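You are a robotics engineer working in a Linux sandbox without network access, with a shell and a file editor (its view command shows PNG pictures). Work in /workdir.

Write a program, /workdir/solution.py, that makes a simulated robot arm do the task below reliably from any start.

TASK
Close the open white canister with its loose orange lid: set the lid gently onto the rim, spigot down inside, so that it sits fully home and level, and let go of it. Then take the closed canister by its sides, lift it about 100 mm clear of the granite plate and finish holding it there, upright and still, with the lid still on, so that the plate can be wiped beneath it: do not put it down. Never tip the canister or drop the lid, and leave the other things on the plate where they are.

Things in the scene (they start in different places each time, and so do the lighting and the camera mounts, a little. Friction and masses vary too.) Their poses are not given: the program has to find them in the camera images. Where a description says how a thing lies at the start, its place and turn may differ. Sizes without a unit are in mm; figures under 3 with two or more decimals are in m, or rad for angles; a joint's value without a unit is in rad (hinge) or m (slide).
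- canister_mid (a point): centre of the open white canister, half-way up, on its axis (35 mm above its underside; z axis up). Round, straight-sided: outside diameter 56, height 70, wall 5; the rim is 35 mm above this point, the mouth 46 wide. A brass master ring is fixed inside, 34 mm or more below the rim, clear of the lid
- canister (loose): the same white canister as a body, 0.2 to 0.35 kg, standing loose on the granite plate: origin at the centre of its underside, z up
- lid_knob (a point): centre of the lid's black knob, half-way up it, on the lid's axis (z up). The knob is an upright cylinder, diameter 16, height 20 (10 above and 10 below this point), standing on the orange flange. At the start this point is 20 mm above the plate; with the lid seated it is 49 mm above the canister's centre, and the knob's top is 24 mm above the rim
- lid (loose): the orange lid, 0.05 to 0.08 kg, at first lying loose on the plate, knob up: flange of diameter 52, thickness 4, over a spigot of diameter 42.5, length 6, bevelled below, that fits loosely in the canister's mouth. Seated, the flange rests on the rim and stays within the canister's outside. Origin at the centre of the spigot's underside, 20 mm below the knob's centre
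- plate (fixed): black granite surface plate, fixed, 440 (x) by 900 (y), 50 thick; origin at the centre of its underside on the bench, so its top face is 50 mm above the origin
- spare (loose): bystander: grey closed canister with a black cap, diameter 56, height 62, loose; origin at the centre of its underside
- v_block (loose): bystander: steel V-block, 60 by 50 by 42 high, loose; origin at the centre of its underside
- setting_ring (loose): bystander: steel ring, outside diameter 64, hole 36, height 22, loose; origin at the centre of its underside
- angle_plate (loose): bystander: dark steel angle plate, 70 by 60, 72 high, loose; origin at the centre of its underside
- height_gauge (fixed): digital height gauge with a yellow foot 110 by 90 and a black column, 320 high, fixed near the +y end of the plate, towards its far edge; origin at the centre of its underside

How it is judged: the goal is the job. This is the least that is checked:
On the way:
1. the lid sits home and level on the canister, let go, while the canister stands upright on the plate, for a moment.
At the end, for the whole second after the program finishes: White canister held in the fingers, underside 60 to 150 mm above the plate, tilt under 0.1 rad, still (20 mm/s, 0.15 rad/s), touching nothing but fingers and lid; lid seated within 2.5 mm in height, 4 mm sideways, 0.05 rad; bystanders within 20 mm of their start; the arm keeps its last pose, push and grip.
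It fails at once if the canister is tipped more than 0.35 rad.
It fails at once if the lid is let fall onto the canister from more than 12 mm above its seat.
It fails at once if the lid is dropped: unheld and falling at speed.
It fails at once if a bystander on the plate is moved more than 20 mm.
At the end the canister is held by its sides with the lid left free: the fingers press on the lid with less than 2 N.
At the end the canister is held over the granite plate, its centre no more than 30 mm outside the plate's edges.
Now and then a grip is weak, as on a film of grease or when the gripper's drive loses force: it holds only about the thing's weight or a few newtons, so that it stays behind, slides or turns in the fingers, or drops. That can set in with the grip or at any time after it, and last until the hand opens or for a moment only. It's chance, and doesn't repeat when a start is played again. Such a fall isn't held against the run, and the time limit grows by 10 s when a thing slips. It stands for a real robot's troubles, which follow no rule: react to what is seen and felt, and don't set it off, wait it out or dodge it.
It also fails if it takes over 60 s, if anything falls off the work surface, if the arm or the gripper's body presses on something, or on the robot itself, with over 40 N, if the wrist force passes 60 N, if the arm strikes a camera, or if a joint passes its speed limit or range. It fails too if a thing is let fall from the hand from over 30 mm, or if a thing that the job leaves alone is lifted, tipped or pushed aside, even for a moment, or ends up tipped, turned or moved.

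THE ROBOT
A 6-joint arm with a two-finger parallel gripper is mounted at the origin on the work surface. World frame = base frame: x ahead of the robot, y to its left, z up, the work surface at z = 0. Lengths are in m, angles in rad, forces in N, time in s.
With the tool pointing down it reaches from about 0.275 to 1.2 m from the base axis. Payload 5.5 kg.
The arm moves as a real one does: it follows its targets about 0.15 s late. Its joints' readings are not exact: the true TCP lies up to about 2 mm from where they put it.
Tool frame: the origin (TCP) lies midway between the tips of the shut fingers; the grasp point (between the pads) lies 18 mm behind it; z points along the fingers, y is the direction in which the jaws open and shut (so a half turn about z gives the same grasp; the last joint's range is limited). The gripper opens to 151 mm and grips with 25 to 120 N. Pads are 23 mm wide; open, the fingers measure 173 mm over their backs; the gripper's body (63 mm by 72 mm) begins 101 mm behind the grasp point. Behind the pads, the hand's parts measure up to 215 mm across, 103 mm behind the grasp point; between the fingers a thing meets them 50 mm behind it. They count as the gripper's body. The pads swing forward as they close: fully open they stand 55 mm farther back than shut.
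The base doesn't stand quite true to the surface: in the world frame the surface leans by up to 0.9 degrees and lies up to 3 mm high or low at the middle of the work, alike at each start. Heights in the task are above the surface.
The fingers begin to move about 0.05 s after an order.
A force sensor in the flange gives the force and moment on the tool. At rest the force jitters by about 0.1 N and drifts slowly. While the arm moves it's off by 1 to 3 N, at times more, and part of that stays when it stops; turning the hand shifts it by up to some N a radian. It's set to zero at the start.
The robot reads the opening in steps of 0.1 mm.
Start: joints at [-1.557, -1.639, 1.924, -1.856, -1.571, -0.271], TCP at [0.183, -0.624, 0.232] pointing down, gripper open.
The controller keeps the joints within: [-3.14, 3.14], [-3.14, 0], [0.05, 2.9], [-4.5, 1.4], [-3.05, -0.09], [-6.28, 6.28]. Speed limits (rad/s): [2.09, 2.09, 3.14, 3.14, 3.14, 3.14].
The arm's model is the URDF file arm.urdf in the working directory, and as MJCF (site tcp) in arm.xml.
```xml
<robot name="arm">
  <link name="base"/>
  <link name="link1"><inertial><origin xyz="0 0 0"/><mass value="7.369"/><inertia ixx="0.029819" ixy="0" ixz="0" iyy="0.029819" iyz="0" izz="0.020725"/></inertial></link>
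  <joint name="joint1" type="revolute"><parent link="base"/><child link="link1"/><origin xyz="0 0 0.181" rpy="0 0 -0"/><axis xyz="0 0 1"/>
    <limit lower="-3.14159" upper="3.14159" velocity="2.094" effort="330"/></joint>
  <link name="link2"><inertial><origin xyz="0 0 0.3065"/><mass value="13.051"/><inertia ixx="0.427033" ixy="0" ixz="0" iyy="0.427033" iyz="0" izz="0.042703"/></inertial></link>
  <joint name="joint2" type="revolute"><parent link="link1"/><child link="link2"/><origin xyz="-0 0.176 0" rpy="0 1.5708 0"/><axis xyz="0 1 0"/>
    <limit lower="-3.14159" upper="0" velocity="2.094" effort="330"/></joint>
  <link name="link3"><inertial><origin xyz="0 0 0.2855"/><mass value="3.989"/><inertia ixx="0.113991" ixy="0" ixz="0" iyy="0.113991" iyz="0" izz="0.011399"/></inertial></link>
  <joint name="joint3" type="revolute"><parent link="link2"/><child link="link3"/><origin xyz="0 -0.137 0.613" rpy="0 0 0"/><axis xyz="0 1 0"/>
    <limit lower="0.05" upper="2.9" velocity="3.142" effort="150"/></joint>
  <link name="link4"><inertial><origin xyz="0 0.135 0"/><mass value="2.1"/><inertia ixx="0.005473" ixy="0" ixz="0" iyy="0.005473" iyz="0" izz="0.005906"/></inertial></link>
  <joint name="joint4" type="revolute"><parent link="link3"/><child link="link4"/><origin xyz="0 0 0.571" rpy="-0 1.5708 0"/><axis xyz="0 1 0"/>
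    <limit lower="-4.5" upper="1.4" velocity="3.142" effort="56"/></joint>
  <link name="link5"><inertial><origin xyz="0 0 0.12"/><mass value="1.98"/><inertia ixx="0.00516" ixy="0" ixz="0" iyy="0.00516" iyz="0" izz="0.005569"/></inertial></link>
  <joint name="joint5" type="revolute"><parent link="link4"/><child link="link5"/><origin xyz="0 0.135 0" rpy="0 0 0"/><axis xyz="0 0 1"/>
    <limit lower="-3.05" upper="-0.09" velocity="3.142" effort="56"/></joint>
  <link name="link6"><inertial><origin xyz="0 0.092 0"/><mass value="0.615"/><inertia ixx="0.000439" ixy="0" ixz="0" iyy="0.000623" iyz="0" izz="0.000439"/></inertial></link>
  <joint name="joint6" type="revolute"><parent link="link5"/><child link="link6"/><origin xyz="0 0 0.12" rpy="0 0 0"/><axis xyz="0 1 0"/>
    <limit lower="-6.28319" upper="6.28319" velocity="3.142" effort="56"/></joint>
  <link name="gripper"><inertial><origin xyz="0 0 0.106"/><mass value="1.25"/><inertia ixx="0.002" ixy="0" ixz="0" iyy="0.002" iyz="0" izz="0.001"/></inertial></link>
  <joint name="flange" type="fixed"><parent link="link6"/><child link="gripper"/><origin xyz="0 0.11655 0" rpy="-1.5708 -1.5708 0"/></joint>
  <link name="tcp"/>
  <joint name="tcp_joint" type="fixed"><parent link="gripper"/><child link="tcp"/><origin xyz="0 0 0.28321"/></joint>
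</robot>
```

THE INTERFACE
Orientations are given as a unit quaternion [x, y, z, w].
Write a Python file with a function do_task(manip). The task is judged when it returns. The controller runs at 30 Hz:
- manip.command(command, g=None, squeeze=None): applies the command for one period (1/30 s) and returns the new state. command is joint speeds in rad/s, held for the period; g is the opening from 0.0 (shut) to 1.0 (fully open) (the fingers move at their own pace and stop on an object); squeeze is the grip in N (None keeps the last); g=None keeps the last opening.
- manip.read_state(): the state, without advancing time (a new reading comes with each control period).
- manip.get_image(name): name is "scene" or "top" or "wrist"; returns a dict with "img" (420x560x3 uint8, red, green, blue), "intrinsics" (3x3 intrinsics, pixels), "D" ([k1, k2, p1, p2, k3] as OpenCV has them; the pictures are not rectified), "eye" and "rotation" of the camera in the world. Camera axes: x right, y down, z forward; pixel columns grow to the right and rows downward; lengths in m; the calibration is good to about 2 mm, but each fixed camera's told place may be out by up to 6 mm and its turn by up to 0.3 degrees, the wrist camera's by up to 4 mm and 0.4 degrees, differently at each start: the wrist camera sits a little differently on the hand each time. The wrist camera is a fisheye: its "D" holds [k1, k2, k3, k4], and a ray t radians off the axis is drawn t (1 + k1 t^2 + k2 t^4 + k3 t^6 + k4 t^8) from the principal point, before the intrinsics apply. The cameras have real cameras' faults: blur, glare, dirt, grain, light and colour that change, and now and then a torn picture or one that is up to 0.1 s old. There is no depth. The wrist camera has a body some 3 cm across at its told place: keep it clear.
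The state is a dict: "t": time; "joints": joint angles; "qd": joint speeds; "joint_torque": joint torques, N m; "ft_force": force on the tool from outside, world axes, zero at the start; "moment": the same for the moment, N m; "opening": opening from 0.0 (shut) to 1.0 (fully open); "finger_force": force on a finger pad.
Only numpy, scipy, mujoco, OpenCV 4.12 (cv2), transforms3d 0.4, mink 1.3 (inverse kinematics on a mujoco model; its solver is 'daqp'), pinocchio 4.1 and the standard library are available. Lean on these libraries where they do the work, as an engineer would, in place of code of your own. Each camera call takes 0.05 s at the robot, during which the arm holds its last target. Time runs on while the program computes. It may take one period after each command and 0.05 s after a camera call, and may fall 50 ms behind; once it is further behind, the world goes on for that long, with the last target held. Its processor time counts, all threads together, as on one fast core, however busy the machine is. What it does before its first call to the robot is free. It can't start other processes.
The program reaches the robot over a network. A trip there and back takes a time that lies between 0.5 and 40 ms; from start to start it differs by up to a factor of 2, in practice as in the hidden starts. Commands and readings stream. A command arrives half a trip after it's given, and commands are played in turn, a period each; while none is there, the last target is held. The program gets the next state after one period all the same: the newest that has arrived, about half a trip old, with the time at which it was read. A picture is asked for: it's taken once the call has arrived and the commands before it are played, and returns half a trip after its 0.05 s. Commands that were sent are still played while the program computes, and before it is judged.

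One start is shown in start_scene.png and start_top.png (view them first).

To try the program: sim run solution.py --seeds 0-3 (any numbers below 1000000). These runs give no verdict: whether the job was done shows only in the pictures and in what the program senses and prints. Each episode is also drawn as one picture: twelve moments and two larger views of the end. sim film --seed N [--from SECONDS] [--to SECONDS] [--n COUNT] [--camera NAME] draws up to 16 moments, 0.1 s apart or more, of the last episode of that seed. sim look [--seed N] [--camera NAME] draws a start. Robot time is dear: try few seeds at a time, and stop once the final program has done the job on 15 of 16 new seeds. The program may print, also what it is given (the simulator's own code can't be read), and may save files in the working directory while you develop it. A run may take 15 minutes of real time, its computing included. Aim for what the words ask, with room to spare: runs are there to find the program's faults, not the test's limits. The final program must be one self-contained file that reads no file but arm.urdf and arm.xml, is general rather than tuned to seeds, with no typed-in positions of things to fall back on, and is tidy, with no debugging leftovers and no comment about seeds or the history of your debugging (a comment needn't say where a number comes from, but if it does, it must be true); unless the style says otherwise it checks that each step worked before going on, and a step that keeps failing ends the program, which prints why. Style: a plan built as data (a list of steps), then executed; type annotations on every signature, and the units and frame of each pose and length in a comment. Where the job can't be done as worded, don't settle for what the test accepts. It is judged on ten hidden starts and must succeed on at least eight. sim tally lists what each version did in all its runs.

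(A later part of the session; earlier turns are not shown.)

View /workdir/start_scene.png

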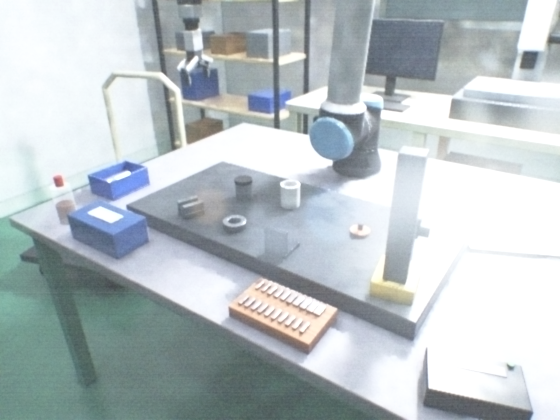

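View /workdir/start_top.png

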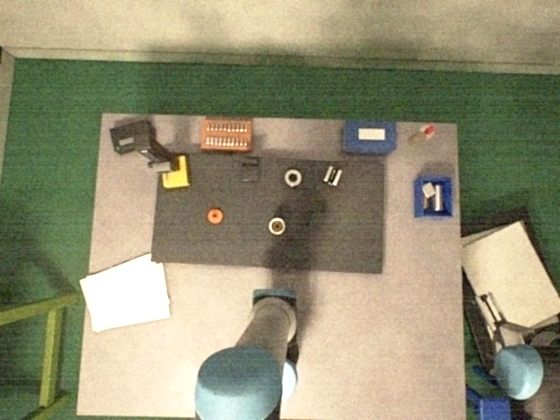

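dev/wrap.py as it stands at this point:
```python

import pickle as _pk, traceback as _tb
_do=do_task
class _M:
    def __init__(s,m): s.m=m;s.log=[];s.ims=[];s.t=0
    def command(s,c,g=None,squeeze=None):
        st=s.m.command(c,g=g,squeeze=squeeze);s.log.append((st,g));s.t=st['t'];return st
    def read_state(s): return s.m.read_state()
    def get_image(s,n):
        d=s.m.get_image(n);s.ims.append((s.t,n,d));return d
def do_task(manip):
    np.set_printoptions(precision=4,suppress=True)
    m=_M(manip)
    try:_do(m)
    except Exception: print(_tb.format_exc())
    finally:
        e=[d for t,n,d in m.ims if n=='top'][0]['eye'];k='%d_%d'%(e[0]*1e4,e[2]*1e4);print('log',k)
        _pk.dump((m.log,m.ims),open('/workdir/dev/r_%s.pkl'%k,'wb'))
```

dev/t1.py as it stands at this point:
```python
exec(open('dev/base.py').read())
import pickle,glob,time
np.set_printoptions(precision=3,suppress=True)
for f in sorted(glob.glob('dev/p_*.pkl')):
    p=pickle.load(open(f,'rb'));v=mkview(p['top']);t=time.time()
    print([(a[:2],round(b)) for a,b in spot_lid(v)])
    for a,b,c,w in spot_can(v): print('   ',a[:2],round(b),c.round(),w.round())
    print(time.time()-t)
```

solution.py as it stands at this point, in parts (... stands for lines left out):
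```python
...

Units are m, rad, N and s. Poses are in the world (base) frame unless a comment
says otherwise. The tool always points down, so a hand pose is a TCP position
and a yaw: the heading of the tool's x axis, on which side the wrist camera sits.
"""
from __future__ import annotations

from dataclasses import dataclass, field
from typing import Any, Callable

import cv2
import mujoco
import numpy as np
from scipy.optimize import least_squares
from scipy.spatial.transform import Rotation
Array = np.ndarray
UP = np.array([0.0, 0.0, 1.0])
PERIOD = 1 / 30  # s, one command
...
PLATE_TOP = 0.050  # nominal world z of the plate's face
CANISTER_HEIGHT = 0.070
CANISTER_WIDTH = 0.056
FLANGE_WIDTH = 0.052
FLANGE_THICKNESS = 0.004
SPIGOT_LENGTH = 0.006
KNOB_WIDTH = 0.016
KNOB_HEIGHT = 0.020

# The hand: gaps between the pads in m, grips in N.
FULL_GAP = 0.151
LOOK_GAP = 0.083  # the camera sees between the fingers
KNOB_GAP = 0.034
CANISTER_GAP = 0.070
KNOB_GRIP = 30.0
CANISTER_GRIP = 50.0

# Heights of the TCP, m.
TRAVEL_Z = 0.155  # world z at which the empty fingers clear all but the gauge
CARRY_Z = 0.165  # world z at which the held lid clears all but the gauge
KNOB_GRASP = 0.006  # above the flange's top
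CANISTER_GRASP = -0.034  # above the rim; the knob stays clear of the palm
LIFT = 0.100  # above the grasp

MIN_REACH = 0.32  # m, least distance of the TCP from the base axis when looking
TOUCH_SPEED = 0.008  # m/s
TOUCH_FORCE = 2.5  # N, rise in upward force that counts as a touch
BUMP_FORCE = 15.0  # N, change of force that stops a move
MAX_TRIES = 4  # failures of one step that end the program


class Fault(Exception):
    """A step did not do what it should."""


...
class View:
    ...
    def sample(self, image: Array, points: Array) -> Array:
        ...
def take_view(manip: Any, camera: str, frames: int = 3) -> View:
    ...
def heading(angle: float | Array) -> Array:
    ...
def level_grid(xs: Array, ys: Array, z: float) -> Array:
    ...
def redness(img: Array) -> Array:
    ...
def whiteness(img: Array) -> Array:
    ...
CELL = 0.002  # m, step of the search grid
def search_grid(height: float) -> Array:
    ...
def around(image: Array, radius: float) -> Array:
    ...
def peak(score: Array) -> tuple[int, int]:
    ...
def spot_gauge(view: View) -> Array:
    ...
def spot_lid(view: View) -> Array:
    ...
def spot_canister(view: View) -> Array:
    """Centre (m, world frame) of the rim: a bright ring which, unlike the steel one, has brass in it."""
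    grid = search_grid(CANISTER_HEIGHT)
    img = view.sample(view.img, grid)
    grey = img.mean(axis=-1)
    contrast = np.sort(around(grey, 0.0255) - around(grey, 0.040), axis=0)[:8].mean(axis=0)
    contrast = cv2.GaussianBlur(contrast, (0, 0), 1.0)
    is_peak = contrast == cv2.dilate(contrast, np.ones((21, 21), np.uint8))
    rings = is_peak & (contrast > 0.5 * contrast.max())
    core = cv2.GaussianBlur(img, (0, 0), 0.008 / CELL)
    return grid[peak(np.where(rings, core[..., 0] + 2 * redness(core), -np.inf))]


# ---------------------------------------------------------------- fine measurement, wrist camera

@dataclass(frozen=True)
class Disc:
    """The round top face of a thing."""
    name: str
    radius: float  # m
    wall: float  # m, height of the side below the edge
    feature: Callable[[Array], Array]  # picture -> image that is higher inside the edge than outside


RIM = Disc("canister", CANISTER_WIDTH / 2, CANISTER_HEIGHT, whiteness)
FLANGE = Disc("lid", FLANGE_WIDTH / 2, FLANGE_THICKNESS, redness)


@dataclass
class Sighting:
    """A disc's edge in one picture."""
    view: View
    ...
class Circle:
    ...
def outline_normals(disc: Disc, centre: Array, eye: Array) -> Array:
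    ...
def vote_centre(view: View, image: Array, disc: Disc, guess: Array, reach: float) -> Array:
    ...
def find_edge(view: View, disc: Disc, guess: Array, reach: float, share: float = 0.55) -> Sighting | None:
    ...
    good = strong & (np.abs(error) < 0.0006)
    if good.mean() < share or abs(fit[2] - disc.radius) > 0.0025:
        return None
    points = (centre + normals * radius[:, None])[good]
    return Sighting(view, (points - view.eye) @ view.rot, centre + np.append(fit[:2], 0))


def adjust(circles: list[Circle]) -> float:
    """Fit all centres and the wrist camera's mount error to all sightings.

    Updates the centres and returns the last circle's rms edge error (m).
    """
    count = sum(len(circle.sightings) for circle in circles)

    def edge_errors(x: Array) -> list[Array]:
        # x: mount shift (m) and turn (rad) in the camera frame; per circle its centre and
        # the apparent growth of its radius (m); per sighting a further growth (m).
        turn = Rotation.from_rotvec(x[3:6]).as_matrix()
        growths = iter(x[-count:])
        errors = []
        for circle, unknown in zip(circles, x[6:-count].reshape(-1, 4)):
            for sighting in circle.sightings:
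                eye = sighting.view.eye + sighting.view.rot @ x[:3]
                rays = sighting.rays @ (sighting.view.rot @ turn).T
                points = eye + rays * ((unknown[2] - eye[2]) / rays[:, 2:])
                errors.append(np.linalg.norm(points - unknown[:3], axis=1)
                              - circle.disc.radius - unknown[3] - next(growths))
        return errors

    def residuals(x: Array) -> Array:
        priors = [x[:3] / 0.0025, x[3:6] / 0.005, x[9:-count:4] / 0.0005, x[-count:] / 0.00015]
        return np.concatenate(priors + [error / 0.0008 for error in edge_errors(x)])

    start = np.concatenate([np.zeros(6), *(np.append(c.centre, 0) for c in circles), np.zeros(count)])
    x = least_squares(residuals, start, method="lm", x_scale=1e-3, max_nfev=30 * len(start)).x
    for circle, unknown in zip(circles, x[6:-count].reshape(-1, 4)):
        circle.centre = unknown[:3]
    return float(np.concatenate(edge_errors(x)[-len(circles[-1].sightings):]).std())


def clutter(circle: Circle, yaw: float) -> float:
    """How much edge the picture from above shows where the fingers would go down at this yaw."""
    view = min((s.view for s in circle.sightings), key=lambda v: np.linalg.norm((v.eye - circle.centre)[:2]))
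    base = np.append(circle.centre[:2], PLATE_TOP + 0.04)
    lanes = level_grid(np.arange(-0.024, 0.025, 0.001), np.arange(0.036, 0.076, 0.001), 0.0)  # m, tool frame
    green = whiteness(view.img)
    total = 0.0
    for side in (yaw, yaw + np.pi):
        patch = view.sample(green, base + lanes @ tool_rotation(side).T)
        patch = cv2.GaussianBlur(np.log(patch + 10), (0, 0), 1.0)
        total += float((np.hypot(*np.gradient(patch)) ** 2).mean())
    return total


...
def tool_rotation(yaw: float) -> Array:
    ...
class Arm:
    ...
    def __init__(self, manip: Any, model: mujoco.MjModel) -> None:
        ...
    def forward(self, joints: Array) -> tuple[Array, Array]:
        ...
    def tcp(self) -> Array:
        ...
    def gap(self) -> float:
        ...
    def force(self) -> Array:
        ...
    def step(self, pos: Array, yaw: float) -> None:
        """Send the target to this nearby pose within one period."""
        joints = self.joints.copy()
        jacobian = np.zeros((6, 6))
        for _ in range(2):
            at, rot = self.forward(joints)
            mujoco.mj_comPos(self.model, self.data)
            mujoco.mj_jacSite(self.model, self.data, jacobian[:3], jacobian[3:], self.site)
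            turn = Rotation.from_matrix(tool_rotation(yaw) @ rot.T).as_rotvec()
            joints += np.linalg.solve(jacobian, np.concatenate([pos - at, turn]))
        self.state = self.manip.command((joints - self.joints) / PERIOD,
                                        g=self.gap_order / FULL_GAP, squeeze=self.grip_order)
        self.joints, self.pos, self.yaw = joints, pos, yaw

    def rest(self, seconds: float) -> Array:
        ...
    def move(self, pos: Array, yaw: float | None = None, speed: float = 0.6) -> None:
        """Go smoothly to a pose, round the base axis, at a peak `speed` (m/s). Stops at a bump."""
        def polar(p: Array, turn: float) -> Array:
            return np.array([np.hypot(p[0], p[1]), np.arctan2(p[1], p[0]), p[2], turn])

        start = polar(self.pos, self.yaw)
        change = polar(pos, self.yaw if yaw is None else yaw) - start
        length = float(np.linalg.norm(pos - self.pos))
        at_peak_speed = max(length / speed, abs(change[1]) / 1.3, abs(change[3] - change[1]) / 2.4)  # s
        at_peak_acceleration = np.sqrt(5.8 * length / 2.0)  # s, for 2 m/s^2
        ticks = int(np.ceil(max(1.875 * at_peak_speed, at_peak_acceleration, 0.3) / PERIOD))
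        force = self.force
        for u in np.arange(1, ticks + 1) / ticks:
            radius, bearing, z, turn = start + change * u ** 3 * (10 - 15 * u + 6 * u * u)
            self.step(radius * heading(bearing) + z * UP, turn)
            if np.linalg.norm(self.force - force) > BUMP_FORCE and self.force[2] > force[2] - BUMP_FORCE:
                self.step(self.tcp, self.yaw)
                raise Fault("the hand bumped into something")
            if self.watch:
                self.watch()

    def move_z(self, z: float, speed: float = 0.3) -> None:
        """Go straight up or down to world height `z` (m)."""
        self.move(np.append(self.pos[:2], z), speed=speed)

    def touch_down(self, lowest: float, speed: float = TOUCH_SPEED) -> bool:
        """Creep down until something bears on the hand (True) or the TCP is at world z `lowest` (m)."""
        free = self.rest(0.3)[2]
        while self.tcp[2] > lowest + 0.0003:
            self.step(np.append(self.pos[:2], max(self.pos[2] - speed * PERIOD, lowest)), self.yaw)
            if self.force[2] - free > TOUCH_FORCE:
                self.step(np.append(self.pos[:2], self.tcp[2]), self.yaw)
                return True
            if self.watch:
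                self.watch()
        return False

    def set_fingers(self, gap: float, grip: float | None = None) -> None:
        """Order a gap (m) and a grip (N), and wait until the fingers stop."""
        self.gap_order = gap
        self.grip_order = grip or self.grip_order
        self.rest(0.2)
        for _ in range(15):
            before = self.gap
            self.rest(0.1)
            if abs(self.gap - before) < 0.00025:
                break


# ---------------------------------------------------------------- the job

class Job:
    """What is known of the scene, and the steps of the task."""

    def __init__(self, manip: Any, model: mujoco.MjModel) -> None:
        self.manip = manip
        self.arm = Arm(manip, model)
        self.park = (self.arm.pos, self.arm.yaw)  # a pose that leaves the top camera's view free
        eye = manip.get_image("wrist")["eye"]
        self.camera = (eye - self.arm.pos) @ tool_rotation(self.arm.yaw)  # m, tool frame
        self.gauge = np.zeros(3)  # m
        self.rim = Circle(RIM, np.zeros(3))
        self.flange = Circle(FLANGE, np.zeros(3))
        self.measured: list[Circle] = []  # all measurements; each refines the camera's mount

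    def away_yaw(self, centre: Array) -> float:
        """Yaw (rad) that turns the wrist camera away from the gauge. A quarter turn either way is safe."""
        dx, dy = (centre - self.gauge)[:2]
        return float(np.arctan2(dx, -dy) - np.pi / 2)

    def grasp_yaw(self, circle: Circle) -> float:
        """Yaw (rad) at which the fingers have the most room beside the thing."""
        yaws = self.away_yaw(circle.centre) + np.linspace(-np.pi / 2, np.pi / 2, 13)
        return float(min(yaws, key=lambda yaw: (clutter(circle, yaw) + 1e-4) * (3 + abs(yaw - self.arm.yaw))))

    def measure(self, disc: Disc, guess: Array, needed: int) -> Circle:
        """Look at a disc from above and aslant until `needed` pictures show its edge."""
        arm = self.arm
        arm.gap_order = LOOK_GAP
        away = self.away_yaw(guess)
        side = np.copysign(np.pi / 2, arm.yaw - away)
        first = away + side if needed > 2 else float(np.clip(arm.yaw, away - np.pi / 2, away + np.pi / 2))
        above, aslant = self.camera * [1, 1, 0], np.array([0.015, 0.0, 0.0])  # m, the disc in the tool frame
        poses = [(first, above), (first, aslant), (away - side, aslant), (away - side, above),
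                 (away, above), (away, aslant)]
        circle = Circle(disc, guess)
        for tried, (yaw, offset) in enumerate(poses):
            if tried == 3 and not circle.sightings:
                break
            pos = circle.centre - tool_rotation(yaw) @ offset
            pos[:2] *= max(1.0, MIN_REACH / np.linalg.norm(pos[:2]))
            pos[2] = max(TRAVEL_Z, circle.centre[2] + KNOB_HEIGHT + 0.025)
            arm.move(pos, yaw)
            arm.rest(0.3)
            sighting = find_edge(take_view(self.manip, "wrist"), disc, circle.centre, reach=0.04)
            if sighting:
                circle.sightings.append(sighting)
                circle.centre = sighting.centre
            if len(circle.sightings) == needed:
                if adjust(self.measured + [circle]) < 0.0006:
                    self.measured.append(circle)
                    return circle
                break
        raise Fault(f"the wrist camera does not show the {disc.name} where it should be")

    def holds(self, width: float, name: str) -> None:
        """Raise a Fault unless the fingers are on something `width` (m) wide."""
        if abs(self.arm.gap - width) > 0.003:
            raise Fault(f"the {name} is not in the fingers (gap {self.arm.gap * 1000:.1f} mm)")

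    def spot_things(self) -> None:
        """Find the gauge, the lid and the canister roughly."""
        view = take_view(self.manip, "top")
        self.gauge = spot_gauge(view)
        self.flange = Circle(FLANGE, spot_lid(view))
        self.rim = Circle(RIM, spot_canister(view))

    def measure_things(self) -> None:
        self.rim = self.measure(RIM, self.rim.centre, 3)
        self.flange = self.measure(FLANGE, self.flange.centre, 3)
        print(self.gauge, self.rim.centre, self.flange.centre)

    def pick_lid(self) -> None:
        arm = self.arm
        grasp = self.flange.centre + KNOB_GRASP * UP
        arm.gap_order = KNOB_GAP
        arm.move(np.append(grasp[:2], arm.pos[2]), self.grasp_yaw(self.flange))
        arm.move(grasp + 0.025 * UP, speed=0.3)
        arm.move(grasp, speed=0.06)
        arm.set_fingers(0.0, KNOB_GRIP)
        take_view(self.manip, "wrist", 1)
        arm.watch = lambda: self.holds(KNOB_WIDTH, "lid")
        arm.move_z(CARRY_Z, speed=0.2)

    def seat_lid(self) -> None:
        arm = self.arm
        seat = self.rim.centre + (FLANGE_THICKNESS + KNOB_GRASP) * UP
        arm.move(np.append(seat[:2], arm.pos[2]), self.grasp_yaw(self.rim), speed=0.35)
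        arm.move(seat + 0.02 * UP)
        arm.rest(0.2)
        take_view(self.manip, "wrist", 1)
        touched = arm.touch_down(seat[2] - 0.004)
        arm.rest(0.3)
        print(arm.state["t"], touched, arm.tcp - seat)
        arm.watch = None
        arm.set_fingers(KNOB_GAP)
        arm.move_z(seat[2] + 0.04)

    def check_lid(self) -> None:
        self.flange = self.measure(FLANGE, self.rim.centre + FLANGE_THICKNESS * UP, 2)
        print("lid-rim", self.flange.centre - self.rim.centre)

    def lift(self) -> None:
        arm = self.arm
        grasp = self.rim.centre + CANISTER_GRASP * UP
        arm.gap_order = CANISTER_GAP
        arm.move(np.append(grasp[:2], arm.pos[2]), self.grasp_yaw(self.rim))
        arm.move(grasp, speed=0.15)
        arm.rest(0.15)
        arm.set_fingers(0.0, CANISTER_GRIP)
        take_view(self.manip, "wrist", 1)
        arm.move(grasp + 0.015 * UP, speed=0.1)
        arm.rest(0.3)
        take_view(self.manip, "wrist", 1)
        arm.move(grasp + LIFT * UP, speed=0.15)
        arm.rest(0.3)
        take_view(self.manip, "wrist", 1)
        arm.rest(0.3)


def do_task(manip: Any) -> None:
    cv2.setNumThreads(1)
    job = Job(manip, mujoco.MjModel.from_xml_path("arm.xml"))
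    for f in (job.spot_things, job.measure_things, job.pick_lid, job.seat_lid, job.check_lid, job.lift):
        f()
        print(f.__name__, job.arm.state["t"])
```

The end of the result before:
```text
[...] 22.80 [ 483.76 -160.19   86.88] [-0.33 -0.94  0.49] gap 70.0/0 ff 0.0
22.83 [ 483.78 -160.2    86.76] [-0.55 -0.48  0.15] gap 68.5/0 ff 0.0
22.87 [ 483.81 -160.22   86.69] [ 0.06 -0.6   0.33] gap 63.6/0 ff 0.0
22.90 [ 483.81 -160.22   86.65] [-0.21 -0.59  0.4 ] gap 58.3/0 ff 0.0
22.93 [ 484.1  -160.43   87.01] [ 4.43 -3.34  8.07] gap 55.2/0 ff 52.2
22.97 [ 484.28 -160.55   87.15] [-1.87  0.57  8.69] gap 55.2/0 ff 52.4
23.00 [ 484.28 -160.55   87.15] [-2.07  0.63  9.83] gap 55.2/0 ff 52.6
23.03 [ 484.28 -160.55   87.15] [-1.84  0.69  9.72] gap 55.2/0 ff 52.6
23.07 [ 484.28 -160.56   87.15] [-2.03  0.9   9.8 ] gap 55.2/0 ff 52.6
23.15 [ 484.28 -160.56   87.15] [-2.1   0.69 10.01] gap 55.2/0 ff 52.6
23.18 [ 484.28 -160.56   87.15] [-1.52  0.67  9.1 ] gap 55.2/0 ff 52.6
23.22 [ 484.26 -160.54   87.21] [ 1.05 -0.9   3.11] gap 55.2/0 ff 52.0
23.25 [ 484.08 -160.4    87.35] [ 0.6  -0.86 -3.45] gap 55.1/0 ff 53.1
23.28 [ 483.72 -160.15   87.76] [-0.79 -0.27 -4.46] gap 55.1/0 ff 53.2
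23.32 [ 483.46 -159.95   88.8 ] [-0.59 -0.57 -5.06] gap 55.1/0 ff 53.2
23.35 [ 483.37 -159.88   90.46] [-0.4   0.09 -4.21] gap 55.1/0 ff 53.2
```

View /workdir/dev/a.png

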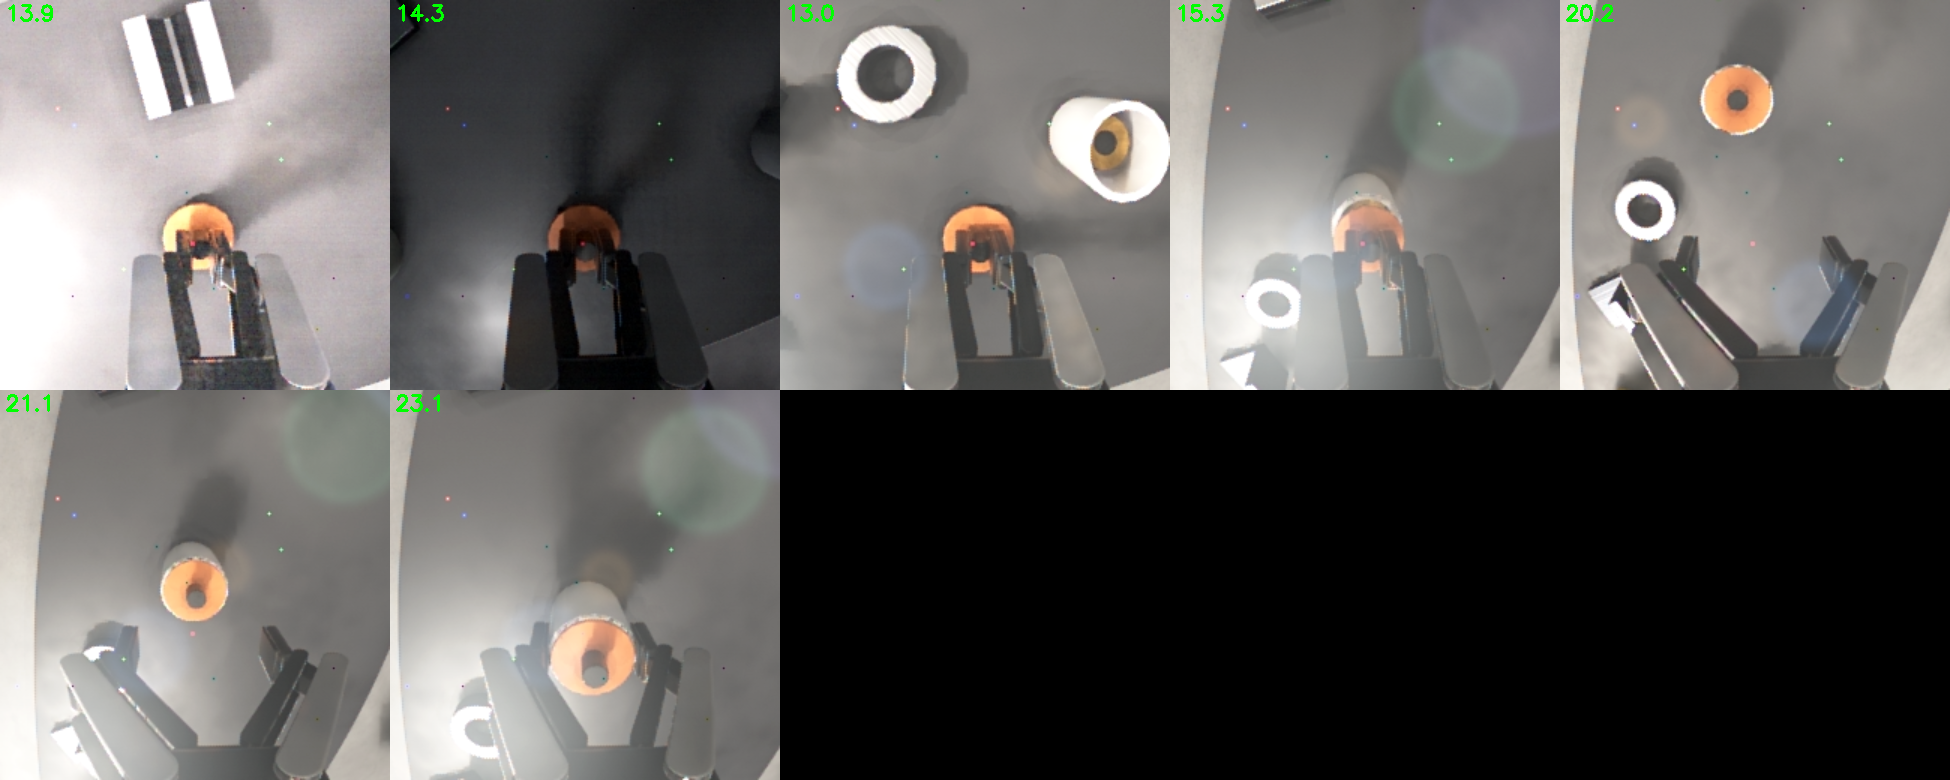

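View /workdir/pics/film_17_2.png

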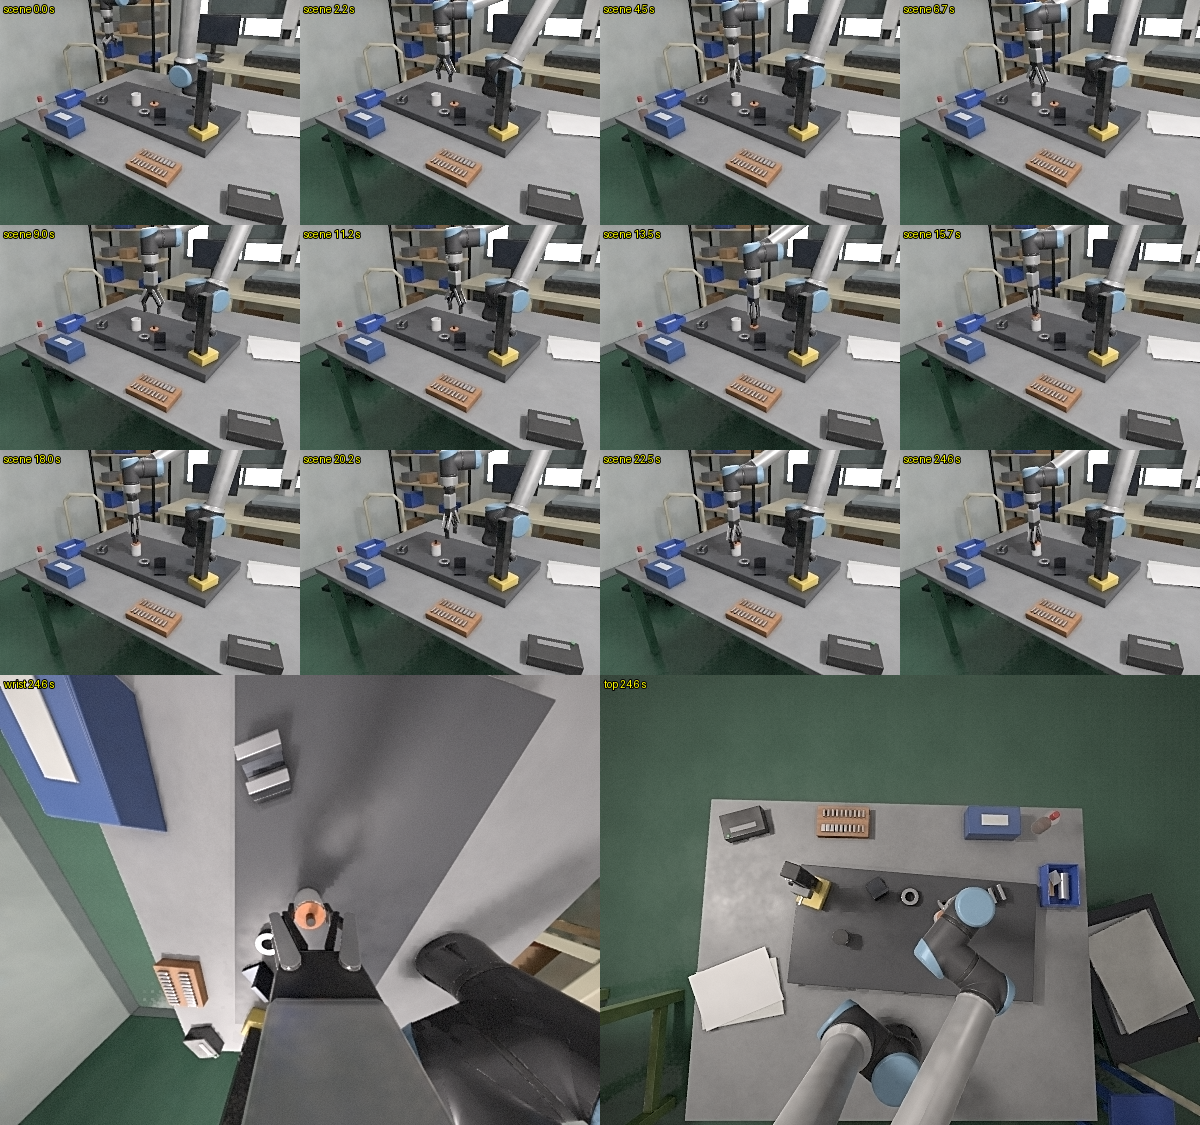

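```bash
cd /workdir; cat > dev/edit1.py <<'E'
s=open('solution.py').read()
def rep(a,b):
    global s
    assert s.count(a)==1,a
    s=s.replace(a,b)
rep('''KNOB_GRIP = 30.0
CANISTER_GRIP = 50.0
''','''LID_SPARING_GAP = 0.0525  # the fingers close no further on the canister, so they cannot pinch the lid
KNOB_GRIP = 30.0
CANISTER_GRIP = 50.0
''')
rep('''TRAVEL_Z = 0.155  # world z at which the empty fingers clear all but the gauge
CARRY_Z = 0.165  # world z at which the held lid clears all but the gauge
''','''TRAVEL_Z = 0.165  # world z at which the fingers and a held lid clear all but the gauge
''')
rep('''MIN_REACH = 0.32  # m, least distance of the TCP from the base axis when looking
TOUCH_SPEED = 0.008  # m/s
TOUCH_FORCE = 2.5  # N, rise in upward force that counts as a touch
BUMP_FORCE = 15.0  # N, change of force that stops a move
''','''MIN_REACH = 0.31  # m, least distance of the TCP from the base axis when looking
JOINT_SPEEDS = 0.85 * np.array([2.09, 2.09, 3.14, 3.14, 3.14, 3.14])  # rad/s
TOUCH_FORCE = 3.0  # N, rise in upward force that counts as a touch
BUMP_FORCE = 12.0  # N, sudden sideways or upward force that stops a move
''')
rep('''    grey = img.mean(axis=-1)
    contrast = np.sort(around(grey, 0.0255) - around(grey, 0.040), axis=0)''','''    white = img.min(axis=-1)
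    contrast = np.sort(around(white, 0.0255) - around(white, 0.040), axis=0)''')
rep("contrast > 0.5 * contrast.max()","contrast > 0.4 * contrast.max()")
a=s.index("        self.state = self.manip.command(");b=s.index("    def rest(")
s=s[:a]+'''        speeds = (joints - self.joints) / PERIOD
        speeds /= max(1.0, np.abs(speeds / JOINT_SPEEDS).max())
        self.state = self.manip.command(speeds, g=self.gap_order / FULL_GAP, squeeze=self.grip_order)
        self.joints, self.pos, self.yaw = self.joints + speeds * PERIOD, pos, yaw

    def halt(self) -> None:
        """Bring the target, which runs ahead of the arm, back to where the arm is."""
        self.step(self.tcp, self.yaw)

'''+s[b:]
rep('''        force = self.force
        for u''','''        usual = self.force  # follows the sensor's slow errors
        for u''')
rep('''            if np.linalg.norm(self.force - force) > BUMP_FORCE and self.force[2] > force[2] - BUMP_FORCE:
                self.step(self.tcp, self.yaw)
                raise Fault("the hand bumped into something")
''','''            jolt = self.force - usual
            usual = usual + 0.1 * jolt
            if max(np.hypot(jolt[0], jolt[1]), jolt[2]) > BUMP_FORCE:
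                self.halt()
                raise Fault("the hand bumped into something")
''')
a=s.index("    def touch_down(");b=s.index("    def set_fingers(")
s=s[:a]+'''    def touch_down(self, lowest: float, speed: float) -> bool:
        """Creep down at `speed` (m/s) until something bears on the hand (True) or to world z `lowest` (m)."""
        free = self.rest(0.25)[2]
        while self.pos[2] > lowest - 0.1 * speed and self.tcp[2] > lowest:
            self.step(self.pos - speed * PERIOD * UP, self.yaw)
            rise = self.force[2] - free
            free += 0.03 * rise
            if rise > TOUCH_FORCE:
                self.step(np.append(self.pos[:2], self.tcp[2]), self.yaw)
                return True
            if self.watch:
                self.watch()
        return False

'''+s[b:]
s=s[:s.index("# ---------------------------------------------------------------- the job")]+'''# ---------------------------------------------------------------- the job

@dataclass(frozen=True)
class Load:
    """A thing between the fingers, and where it can be set down."""
    name: str
    gaps: tuple[float, float]  # m, the range of gaps in which the fingers are on it
    release_gap: float  # m
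    rest: Array  # m, world frame: the TCP when the thing stands on its support
    slide: float  # m, how far it can slide down before it leaves the pads


class Job:
    """What is known of the scene, and the steps of the task."""

    def __init__(self, manip: Any, model: mujoco.MjModel) -> None:
        self.manip = manip
        self.arm = Arm(manip, model)
        self.park = (self.arm.pos, self.arm.yaw)  # a pose that leaves the top camera's view free
        eye = manip.get_image("wrist")["eye"]
        self.camera = (eye - self.arm.pos) @ tool_rotation(self.arm.yaw)  # m, tool frame
        self.gauge = self.lid_guess = self.rim_guess = np.zeros(3)  # m, world frame, rough
        self.rim = Circle(RIM, np.zeros(3))
        self.flange = Circle(FLANGE, np.zeros(3))
        self.measured: list[Circle] = []  # all measurements; each refines the camera's mount
        self.closed = False  # the lid was last seen home on the canister
        self.load: Load | None = None
        self.lid_at_grip = np.zeros(3)  # m, world axes, from the TCP, when the canister was gripped

    # ---- looking

    def away_yaw(self, centre: Array) -> float:
        """Yaw (rad) that turns the wrist camera away from the gauge. A quarter turn either way is safe."""
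        dx, dy = (centre - self.gauge)[:2]
        return float(np.arctan2(dx, -dy) - np.pi / 2)

    def grasp_yaw(self, circle: Circle) -> float:
        """Yaw (rad) at which the fingers have the most room beside the thing; small turns are preferred."""
        yaws = self.away_yaw(circle.centre) + np.linspace(-np.pi / 2, np.pi / 2, 13)
        return float(min(yaws, key=lambda yaw: (clutter(circle, yaw) + 1e-4) * (3 + abs(yaw - self.arm.yaw))))

    def look(self, centre: Array, yaw: float, offset: Array) -> View:
        """A wrist picture with `centre` (m, world frame) at `offset` (m, tool frame) from the tool's axis."""
        xy = (centre - tool_rotation(yaw) @ offset)[:2]
        self.arm.gap_order = LOOK_GAP
        self.arm.move(np.append(xy * max(1.0, MIN_REACH / np.linalg.norm(xy)), TRAVEL_Z), yaw)
        self.arm.rest(0.3)
        return take_view(self.manip, "wrist")

    def measure(self, disc: Disc, guess: Array) -> Circle:
        """Look at a disc from above and aslant; until the mount is calibrated, from the far side too."""
        calibrating = len(self.measured) < 2
        away = self.away_yaw(guess)
        side = np.copysign(np.pi / 2, self.arm.yaw - away)
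        near = away + side if calibrating else float(np.clip(self.arm.yaw, away - np.pi / 2, away + np.pi / 2))
        above, aslant = self.camera * [1, 1, 0], np.array([0.015, 0.0, 0.0])  # m, tool frame
        poses = [(near, above), (near, aslant), (away - side, aslant), (away - side, above),
                 (away, above), (away, aslant)]
        circle = Circle(disc, guess)
        misses = 0
        while poses and misses < 3:
            yaw, offset = poses.pop(0)
            aim = circle.centre
            sighting = search_edge(self.look(aim, yaw, offset), disc, aim)
            if sighting is None:
                misses += 1
                continue
            circle.centre = sighting.centre
            if not circle.sightings and np.linalg.norm((sighting.centre - aim)[:2]) > 0.03:
                poses.insert(0, (yaw, offset))
                misses += 1
                continue
            circle.sightings.append(sighting)
            if len(circle.sightings) >= (3 if calibrating else 2) and has_baseline(circle):
                if not adjust(self.measured + [circle]):
                    break
                self.measured.append(circle)
                return circle
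        raise Fault(f"the wrist camera cannot make out the {disc.name}")

    def inspect_closure(self) -> None:
        """With the lid found on top of the canister: update the canister's place and `closed`."""
        lid = self.flange.centre
        sighting = most_overhead(self.flange)
        outline = find_edge(sighting.view, RIM, sighting.centre - FLANGE_THICKNESS * UP, reach=0.015)
        centre = lid + outline.centre - sighting.centre if outline else self.rim.centre
        self.rim = Circle(RIM, np.append(centre[:2], self.rim.centre[2]), [sighting])
        offset = lid - self.rim.centre - FLANGE_THICKNESS * UP
        self.closed = bool(np.linalg.norm(offset[:2]) < 0.0026 and abs(offset[2]) < 0.0022)
        print(f"lid from its seat, mm: {np.round(offset * 1000, 1)}")

    def lid_in_hand(self) -> Array:
        """Where the lid of the held canister appears (m, world axes, from the TCP)."""
        expected = self.arm.pos + (FLANGE_THICKNESS - CANISTER_GRASP) * UP
        sighting = find_edge(take_view(self.manip, "wrist"), FLANGE, expected, reach=0.02, share=0.4)
        if sighting is None:
            raise Fault("the lid is not to be seen between the fingers")
        return sighting.centre - self.arm.pos

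    # ---- holding

    def check_held(self) -> None:
        """Raise a Fault unless the fingers are on the load."""
        least, most = self.load.gaps
        if not least < self.arm.gap < most:
            raise Fault(f"the {self.load.name} is not in the fingers")

    def check_firm(self) -> None:
        """Raise a Fault unless the fingers are on the load and press as ordered."""
        self.check_held()
        if self.arm.state["finger_force"] < 0.5 * self.arm.grip_order:
            raise Fault(f"the grip on the {self.load.name} is weak")

    def check_not_slid(self, since: Array, limit: float) -> Array:
        """Raise a Fault if `lid_in_hand` is over `limit` (m) from `since`; else return it."""
        now = self.lid_in_hand()
        if np.linalg.norm(now - since) > limit:
            raise Fault("the canister slides in the fingers")
        return now

    def grip(self, load: Load, gap: float, force: float) -> None:
        """Close the fingers towards `gap` (m) with `force` (N), and watch the grip from then on."""
        self.load = load
        self.arm.set_fingers(gap, force)
        self.check_firm()
        self.arm.watch = self.check_firm

    def release(self) -> None:
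        """Open the fingers and rise to the travel height."""
        self.arm.watch = None
        if self.load:
            self.arm.set_fingers(self.load.release_gap)
            self.load = None
        self.arm.move_z(max(TRAVEL_Z, self.arm.pos[2]))

    def recover(self) -> None:
        """After a fault: set down what is still held, let go and rise."""
        arm, load = self.arm, self.load
        if load:
            arm.watch = self.check_held
            try:
                self.check_held()
                if np.linalg.norm((arm.pos - load.rest)[:2]) > 0.003:
                    arm.move(np.append(load.rest[:2], TRAVEL_Z), speed=0.35)
                if arm.pos[2] > load.rest[2] + load.slide:
                    arm.move_z(load.rest[2] + load.slide)
                arm.touch_down(load.rest[2], speed=0.015)
            except Fault:
                arm.halt()
            self.lid_guess = np.append(arm.pos[:2], self.lid_guess[2])
        self.release()

    # ---- the steps

    def spot_things(self) -> None:
        """Find the gauge, the lid and the canister roughly, with the arm out of the way."""
        if np.linalg.norm(self.arm.pos - self.park[0]) > 0.01:
            self.arm.move(*self.park)
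            self.arm.rest(0.2)
        view = take_view(self.manip, "top")
        self.gauge, self.lid_guess, self.rim_guess = spot_gauge(view), spot_lid(view), spot_canister(view)

    def measure_things(self) -> None:
        """Measure the lid and the canister, and see whether the one is home on the other."""
        self.closed = False
        self.flange = self.measure(FLANGE, self.lid_guess)
        self.lid_guess = self.flange.centre
        from_rim = self.flange.centre - self.rim.centre
        if np.linalg.norm(from_rim[:2]) < 0.05 and from_rim[2] > -0.005:
            self.inspect_closure()
        else:
            rim = self.measure(RIM, self.rim_guess)
            if abs(rim.centre[2] - PLATE_TOP - CANISTER_HEIGHT) > 0.016:
                raise Fault("what was taken for the canister's rim is at the wrong height")
            self.rim = rim
        self.rim_guess = self.rim.centre

    def pick_lid(self) -> None:
        """Take the lid by its knob and raise it."""
        arm = self.arm
        grasp = self.flange.centre + KNOB_GRASP * UP
        arm.gap_order = KNOB_GAP
        arm.move(np.append(grasp[:2], TRAVEL_Z), self.grasp_yaw(self.flange))
        arm.move(grasp + 0.02 * UP, speed=0.3)
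        arm.move(grasp, speed=0.06)
        arm.rest(0.1)
        gaps = (KNOB_WIDTH - 0.007, KNOB_WIDTH + 0.004)
        self.grip(Load("lid", gaps, KNOB_GAP, grasp, KNOB_HEIGHT - KNOB_GRASP), 0.0, KNOB_GRIP)
        arm.move_z(TRAVEL_Z, speed=0.2)

    def seat_lid(self) -> None:
        """Carry the lid over the canister, lower it until the rim bears it, and let go."""
        arm = self.arm
        seat = self.rim.centre + (FLANGE_THICKNESS + KNOB_GRASP) * UP
        self.load = replace(self.load, rest=seat, slide=self.load.slide + SPIGOT_LENGTH)
        arm.watch = self.check_held  # even with a weak grip, the rim is now the place to set the lid down
        arm.move(np.append(seat[:2], TRAVEL_Z), self.grasp_yaw(self.rim), speed=0.35)
        arm.move(seat + self.load.slide * UP)
        if not arm.touch_down(seat[2] + 0.004, speed=0.012):
            arm.touch_down(seat[2] - 0.004, speed=0.004)
        arm.rest(0.2)
        self.lid_guess = self.rim.centre + FLANGE_THICKNESS * UP
        self.release()

    def check_lid(self) -> None:
        """See that the lid is home."""
        self.measure_things()
        if not self.closed:
            raise Fault("the lid is not home on the canister")

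    def grip_canister(self) -> None:
        """Take the canister by its sides from above."""
        arm = self.arm
        grasp = self.rim.centre + CANISTER_GRASP * UP
        arm.gap_order = CANISTER_GAP
        arm.move(np.append(grasp[:2], TRAVEL_Z), self.grasp_yaw(self.rim))
        arm.move(grasp, speed=0.15)
        arm.rest(0.15)
        gaps = (CANISTER_WIDTH - 0.0025, CANISTER_WIDTH + 0.003)
        self.grip(Load("canister", gaps, CANISTER_GAP, grasp, 0.03), LID_SPARING_GAP, CANISTER_GRIP)
        self.lid_at_grip = self.lid_in_hand()

    def lift_canister(self) -> None:
        """Lift it, seeing that it comes along and then hangs still."""
        arm = self.arm
        for height in (0.015, LIFT):
            arm.move(self.load.rest + height * UP, speed=0.15)
            arm.rest(0.3)
            seen = self.check_not_slid(self.lid_at_grip, 0.0015)
        arm.rest(0.2)
        self.check_not_slid(seen, 0.0005)
        arm.rest(PERIOD)


# ---------------------------------------------------------------- the plan

@dataclass(frozen=True)
class Step:
    name: str
    action: Callable[[Job], None]  # raises Fault if it did not work
    retry_from: str  # the step to go back to after a fault
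    only_if_open: bool = False  # skipped if the lid is already home


PLAN = [
    Step("spot the things", Job.spot_things, retry_from="spot the things"),
    Step("measure the things", Job.measure_things, retry_from="spot the things"),
    Step("pick up the lid", Job.pick_lid, retry_from="measure the things", only_if_open=True),
    Step("seat the lid", Job.seat_lid, retry_from="measure the things", only_if_open=True),
    Step("check the lid", Job.check_lid, retry_from="measure the things", only_if_open=True),
    Step("grip the canister", Job.grip_canister, retry_from="measure the things"),
    Step("lift the canister", Job.lift_canister, retry_from="measure the things"),
]


def execute(plan: list[Step], job: Job) -> None:
    """Run the steps in turn, going back after a fault; raises Fault if one keeps failing."""
    names = [step.name for step in plan]
    failures = dict.fromkeys(names, 0)
    index = 0
    while index < len(plan):
        step = plan[index]
        try:
            if not (step.only_if_open and job.closed):
                step.action(job)
            index += 1
        except Fault as fault:
            print(f"{job.arm.state['t']:.1f} s, {step.name}: {fault}")
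            job.recover()
            failures[step.name] += 1
            if failures[step.name] == MAX_TRIES:
                raise Fault(f"could not {step.name} in {MAX_TRIES} tries: {fault}") from fault
            index = names.index(step.retry_from)


def do_task(manip: Any) -> None:
    """Close the canister, and finish holding it above the plate."""
    cv2.setNumThreads(1)
    job = Job(manip, mujoco.MjModel.from_xml_path("arm.xml"))
    try:
        execute(PLAN, job)
        print(f"{job.arm.state['t']:.1f} s, done: holding the closed canister")
    except Fault as fault:
        print(f"gave up: {fault}")
'''
rep("import dataclass, field","import dataclass, field, replace")
rep('''    feature: Callable[[Array], Array]  # picture -> image that is higher inside the edge than outside
''','''    feature: Callable[[Array], Array]  # picture -> image that is higher inside the edge than outside
    stray: float  # m, how far from its expected place it is looked for
    heights: tuple[float, ...]  # m above the plate, at which it is looked for besides the expected one
''')
rep("CANISTER_HEIGHT, whiteness)","CANISTER_HEIGHT, whiteness, stray=0.04, heights=())")
rep("FLANGE_THICKNESS, redness)","FLANGE_THICKNESS, redness, stray=0.12, heights=(0.010, 0.076, 0.045))")
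rep('''def adjust(circles: list[Circle]) -> float:''','''def search_edge(view: View, disc: Disc, guess: Array) -> Sighting | None:
    """The disc's edge at `guess` (m, world frame), else wherever around it the disc may have got to."""
    sighting = find_edge(view, disc, guess, reach=0.04)
    for height in disc.heights:
        sighting = sighting or find_edge(view, disc, np.append(guess[:2], PLATE_TOP + height), disc.stray)
    return sighting


def has_baseline(circle: Circle) -> bool:
    """Whether the sightings are from far enough apart to give the height."""
    eyes = np.array([sighting.view.eye for sighting in circle.sightings])
    return bool(np.linalg.norm(np.ptp(eyes, axis=0)) > 0.05)


def most_overhead(circle: Circle) -> Sighting:
    """The sighting taken most nearly from above."""
    return min(circle.sightings, key=lambda s: np.linalg.norm((s.view.eye - circle.centre)[:2]))


def adjust(circles: list[Circle]) -> bool:''')
rep("    Updates the centres and returns the last circle's rms edge error (m).\n","    Updates the centres, unless the last circle does not fit its sightings (False).\n")
rep('''    for circle, unknown in zip(circles, x[6:-count].reshape(-1, 4)):
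        circle.centre = unknown[:3]
    return float(np.concatenate(edge_errors(x)[-len(circles[-1].sightings):]).std())
''','''    if np.concatenate(edge_errors(x)[-len(circles[-1].sightings):]).std() > 0.0006:
        return False
    for circle, unknown in zip(circles, x[6:-count].reshape(-1, 4)):
        circle.centre = unknown[:3]
    return True
''')
rep("    view = min((s.view for s in circle.sightings), key=lambda v: np.linalg.norm((v.eye - circle.centre)[:2]))\n","    view = most_overhead(circle).view\n")
open('solution.py','w').write(s)
E
python3 dev/edit1.py
cat > dev/wrap.py <<'E'

import pickle as _pk, traceback as _tb
_do=do_task
class _M:
    def __init__(s,m): s.m=m;s.log=[];s.ims=[];s.t=0
    def command(s,c,g=None,squeeze=None):
        st=s.m.command(c,g=g,squeeze=squeeze);s.log.append((st,g));s.t=st['t'];return st
    def read_state(s): return s.m.read_state()
    def get_image(s,n):
        d=s.m.get_image(n);s.ims.append((s.t,n,d));return d
_td=Arm.touch_down
def _td2(s,lowest,speed):
    r=_td(s,lowest,speed);print('  touch %.1f'%s.state['t'],r,'above lowest %.1f'%((s.tcp[2]-lowest)*1e3));return r
Arm.touch_down=_td2
_lh=Job.lid_in_hand
def _lh2(s):
    r=_lh(s);print('  inhand %.1f'%s.arm.state['t'],r*1e3,'gap %.1f ff %.1f fz %.1f'%(s.arm.gap*1e3,s.arm.state['finger_force'],s.arm.force[2]));return r
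Job.lid_in_hand=_lh2
_me=Job.measure
def _me2(s,d,g):
    r=_me(s,d,g);print('  measure %.1f'%s.arm.state['t'],d.name,r.centre*1e3,[len(k.rays) for k in r.sightings]);return r
Job.measure=_me2
def do_task(manip):
    np.set_printoptions(precision=1,suppress=True)
    m=_M(manip)
    try:_do(m)
    except Exception: print(_tb.format_exc())
    finally:
        e=[d for t,n,d in m.ims if n=='top'][0]['eye'];k='%d_%d'%(e[0]*1e4,e[2]*1e4);print('log',k)
        _pk.dump((m.log,m.ims),open('/workdir/dev/r_%s.pkl'%k,'wb'))
E
cat > dev/t3.py <<'E'
import sys;sys.path.insert(0,'.')
from solution import *
import pickle,glob
np.set_printoptions(precision=3,suppress=True)
tops=[pickle.load(open(f,'rb'))['top'] for f in sorted(glob.glob('dev/p_*.pkl'))]+[[d for t,n,d in pickle.load(open(f,'rb'))[1] if n=='top'][0] for f in glob.glob('dev/r_*.pkl')]
for d in tops:
    class M:
        def get_image(s,n):return d
    view=take_view(M(),'top')
    grid = search_grid(CANISTER_HEIGHT);img = view.sample(view.img, grid);white=img.min(-1)
    c = cv2.GaussianBlur(np.sort(around(white, 0.0255) - around(white, 0.040), axis=0)[:8].mean(axis=0),(0,0),1.0)
    pk=(c == cv2.dilate(c, np.ones((21, 21), np.uint8)))&(c>0.15*c.max());core = cv2.GaussianBlur(img, (0, 0), 4);k=core[...,0]+2*redness(core)
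    print(spot_gauge(view)[:2],spot_lid(view)[:2],spot_canister(view)[:2],sorted([(round(float(a/c.max()),2),int(b)) for a,b in zip(c[pk],k[pk])])[::-1])
E
python3 dev/t3.py; cat solution.py dev/wrap.py > dev/run.py; sim run dev/run.py --seeds 0-3
```

```text
[0.602 0.416] [0.49  0.034] [0.522 0.206] [(1.0, 164), (0.85, 58)]
[0.704 0.348] [ 0.564 -0.254] [ 0.584 -0.014] [(1.0, 191), (0.85, 64), (0.19, 517)]
[0.566 0.32 ] [0.544 0.036] [0.616 0.132] [(1.0, 194), (0.84, 62), (0.28, 91)]
[0.548 0.304] [ 0.44  -0.062] [ 0.49  -0.156] [(1.0, 182), (0.7, 72), (0.16, 70)]
[0.686 0.358] [0.602 0.202] [ 0.526 -0.17 ] [(1.0, 242), (0.81, 72)]
[0.66  0.388] [0.594 0.054] [0.578 0.228] [(1.0, 113), (0.83, 230), (0.23, 104)]
[0.644 0.306] [ 0.43  -0.072] [ 0.346 -0.272] [(1.0, 91), (0.83, 211)]
[0.644 0.388] [ 0.532 -0.134] [0.504 0.266] [(1.0, 222), (0.98, 44), (0.22, 414)]
[0.548 0.304] [ 0.44  -0.062] [ 0.49  -0.156] [(1.0, 182), (0.7, 72), (0.16, 70)]
[0.602 0.416] [0.49  0.034] [0.522 0.206] [(1.0, 164), (0.85, 58)]
[0.704 0.348] [ 0.564 -0.254] [ 0.584 -0.014] [(1.0, 191), (0.85, 64), (0.19, 517)]
seed 0: stopped at 80.00 s: out of time (80.0 s, 0.62 s of it while the program computed)
  peaks (forces smoothed over 0.04 s; joint_speed as a share of its limit): {'wrist_N': 16.87, 'joint_speed': 0.75}
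  printed:
      measure 6.0 lid [ 559.8 -256.4   65.1] [75, 49, 43]
      measure 11.2 canister [578.9 -16.2 121.6] [89, 54, 52]
      touch 17.9 False above lowest 0.5
      touch 18.7 True above lowest 5.5
      measure 21.4 lid [578.8 -16.7 121.8] [81, 54]
    lid from its seat, mm: [ 0.4 -0.4 -3.9]
    21.4 s, check the lid: the lid is not home on the canister
      measure 23.6 lid [578.8 -16.7 121.9] [82, 49]
    lid from its seat, mm: [ 0.5 -0.4 -3.7]
    25.6 s, pick up the lid: the grip on the lid is weak
      touch 27.2 False above lowest 0.7
      measure 29.7 lid [578.7 -17.  121.8] [82, 49]
    lid from its seat, mm: [ 0.4 -0.7 -3.8]
      touch 34.1 False above lowest 0.5
      touch 36.1 True above lowest 0.6
      measure 41.3 lid [578.2 -16.7 124.6] [83, 45]
    lid from its seat, mm: [-0.3 -0.3 -1. ]
    44.8 s, grip the canister: the lid is not to be seen between the fingers
      touch 45.3 False above lowest 0.2
      measure 47.9 lid [577.8 -17.  121.8] [80, 36]
    lid from its seat, mm: [-0.3 -0.5 -3.8]
      touch 52.4 False above lowest 0.5
      touch 54.4 True above lowest 0.6
      measure 57.2 lid [577.9 -16.7 120.8] [80, 40]
    lid from its seat, mm: [-0.3 -0.4 -4.8]
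    57.2 s, check the lid: the lid is not home on the canister
      measure 59.5 lid [577.9 -16.7 120.9] [84, 36]
    lid from its seat, mm: [-0.3 -0.5 -4.7]
      touch 64.0 False above lowest 0.5
      touch 66.1 False above lowest 0.1
      measure 71.1 lid [578.  -16.5 125.3] [84, 53]
    lid from its seat, mm: [-0.2 -0.  -0.3]
    74.7 s, grip the canister: the lid is not to be seen between the fingers
      touch 75.3 True above lowest 0.2
      measure 77.9 lid [578.2 -16.8 121.9] [84, 37]
    lid from its seat, mm: [-0.1 -0.  -3.8]
    log 4185_12116
seed 1: ran (27.82 s, 0.07 s of it while the program computed)
  peaks (forces smoothed over 0.04 s; joint_speed as a share of its limit): {'wrist_N': 9.3, 'joint_speed': 0.75}
  printed:
      measure 6.7 lid [494.9  22.9  59.2] [90, 62, 61]
      measure 11.8 canister [527.9 196.4 117.2] [90, 56, 56]
      touch 18.1 False above lowest 0.5
      touch 19.0 True above lowest 4.8
      measure 21.8 lid [527.8 196.2 121.6] [85, 61]
    lid from its seat, mm: [-0.3 -0.2  0.4]
      inhand 23.7 [-0.   2.3 38. ] gap 53.7 ff 44.0 fz 6.7
      inhand 24.5 [-0.3  2.  38. ] gap 53.6 ff 44.3 fz -3.9
      inhand 26.0 [-0.2  2.1 38. ] gap 53.6 ff 44.3 fz -4.0
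      inhand 26.3 [-0.2  2.1 38. ] gap 53.6 ff 44.3 fz -3.9
    26.5 s, done: holding the closed canister
    log 4008_12323
seed 2: ran (27.05 s, 0.09 s of it while the program computed)
  peaks (forces smoothed over 0.04 s; joint_speed as a share of its limit): {'wrist_N': 8.65, 'joint_speed': 0.76}
  printed:
      measure 6.3 lid [432.2 -65.1  58.5] [86, 59, 57]
      measure 11.4 canister [ 483.8 -160.3  119.8] [90, 55, 55]
      touch 17.4 False above lowest 0.5
      touch 18.3 True above lowest 5.0
      measure 21.1 lid [ 483.5 -160.6  123.6] [87, 44]
    lid from its seat, mm: [-0.2 -0.1 -0.2]
      inhand 22.9 [-0.9  3.2 38. ] gap 53.7 ff 43.2 fz 6.9
      inhand 23.7 [-1.5  3.1 38. ] gap 53.6 ff 43.5 fz -3.8
      inhand 25.2 [-1.3  3.  38. ] gap 53.6 ff 43.5 fz -4.6
      inhand 25.6 [-1.3  3.  38. ] gap 53.6 ff 43.5 fz -4.7
    25.8 s, done: holding the closed canister
    log 4122_12376
seed 3: ran (29.07 s, 0.08 s of it while the program computed)
  peaks (forces smoothed over 0.04 s; joint_speed as a share of its limit): {'wrist_N': 14.73, 'joint_speed': 0.75}
  printed:
      measure 6.7 lid [542.   37.6  60.7] [88, 59, 62]
      measure 11.8 canister [615.2 134.4 120.4] [90, 55, 55]
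      touch 19.3 False above lowest 0.5
      touch 20.3 True above lowest 4.5
      measure 23.1 lid [615.6 133.9 124.3] [89, 53]
    lid from its seat, mm: [ 0.1 -0.4 -0.1]
      inhand 25.0 [-0.1 -0.4 38. ] gap 55.1 ff 53.4 fz 8.4
      inhand 25.7 [-1.1 -1.  38. ] gap 55.0 ff 53.2 fz -5.0
      inhand 27.2 [-1.1 -1.  38. ] gap 55.0 ff 53.2 fz -5.0
      inhand 27.6 [-1.1 -1.  38. ] gap 55.0 ff 53.2 fz -5.3
    27.8 s, done: holding the closed canister
    log 4252_12388
seed 0 drawn, picture: /workdir/pics/film_21_0.png
seed 1 drawn, picture: /workdir/pics/film_21_1.png
seed 2 drawn, picture: /workdir/pics/film_21_2.png
seed 3 drawn, picture: /workdir/pics/film_21_3.png
4 run
```

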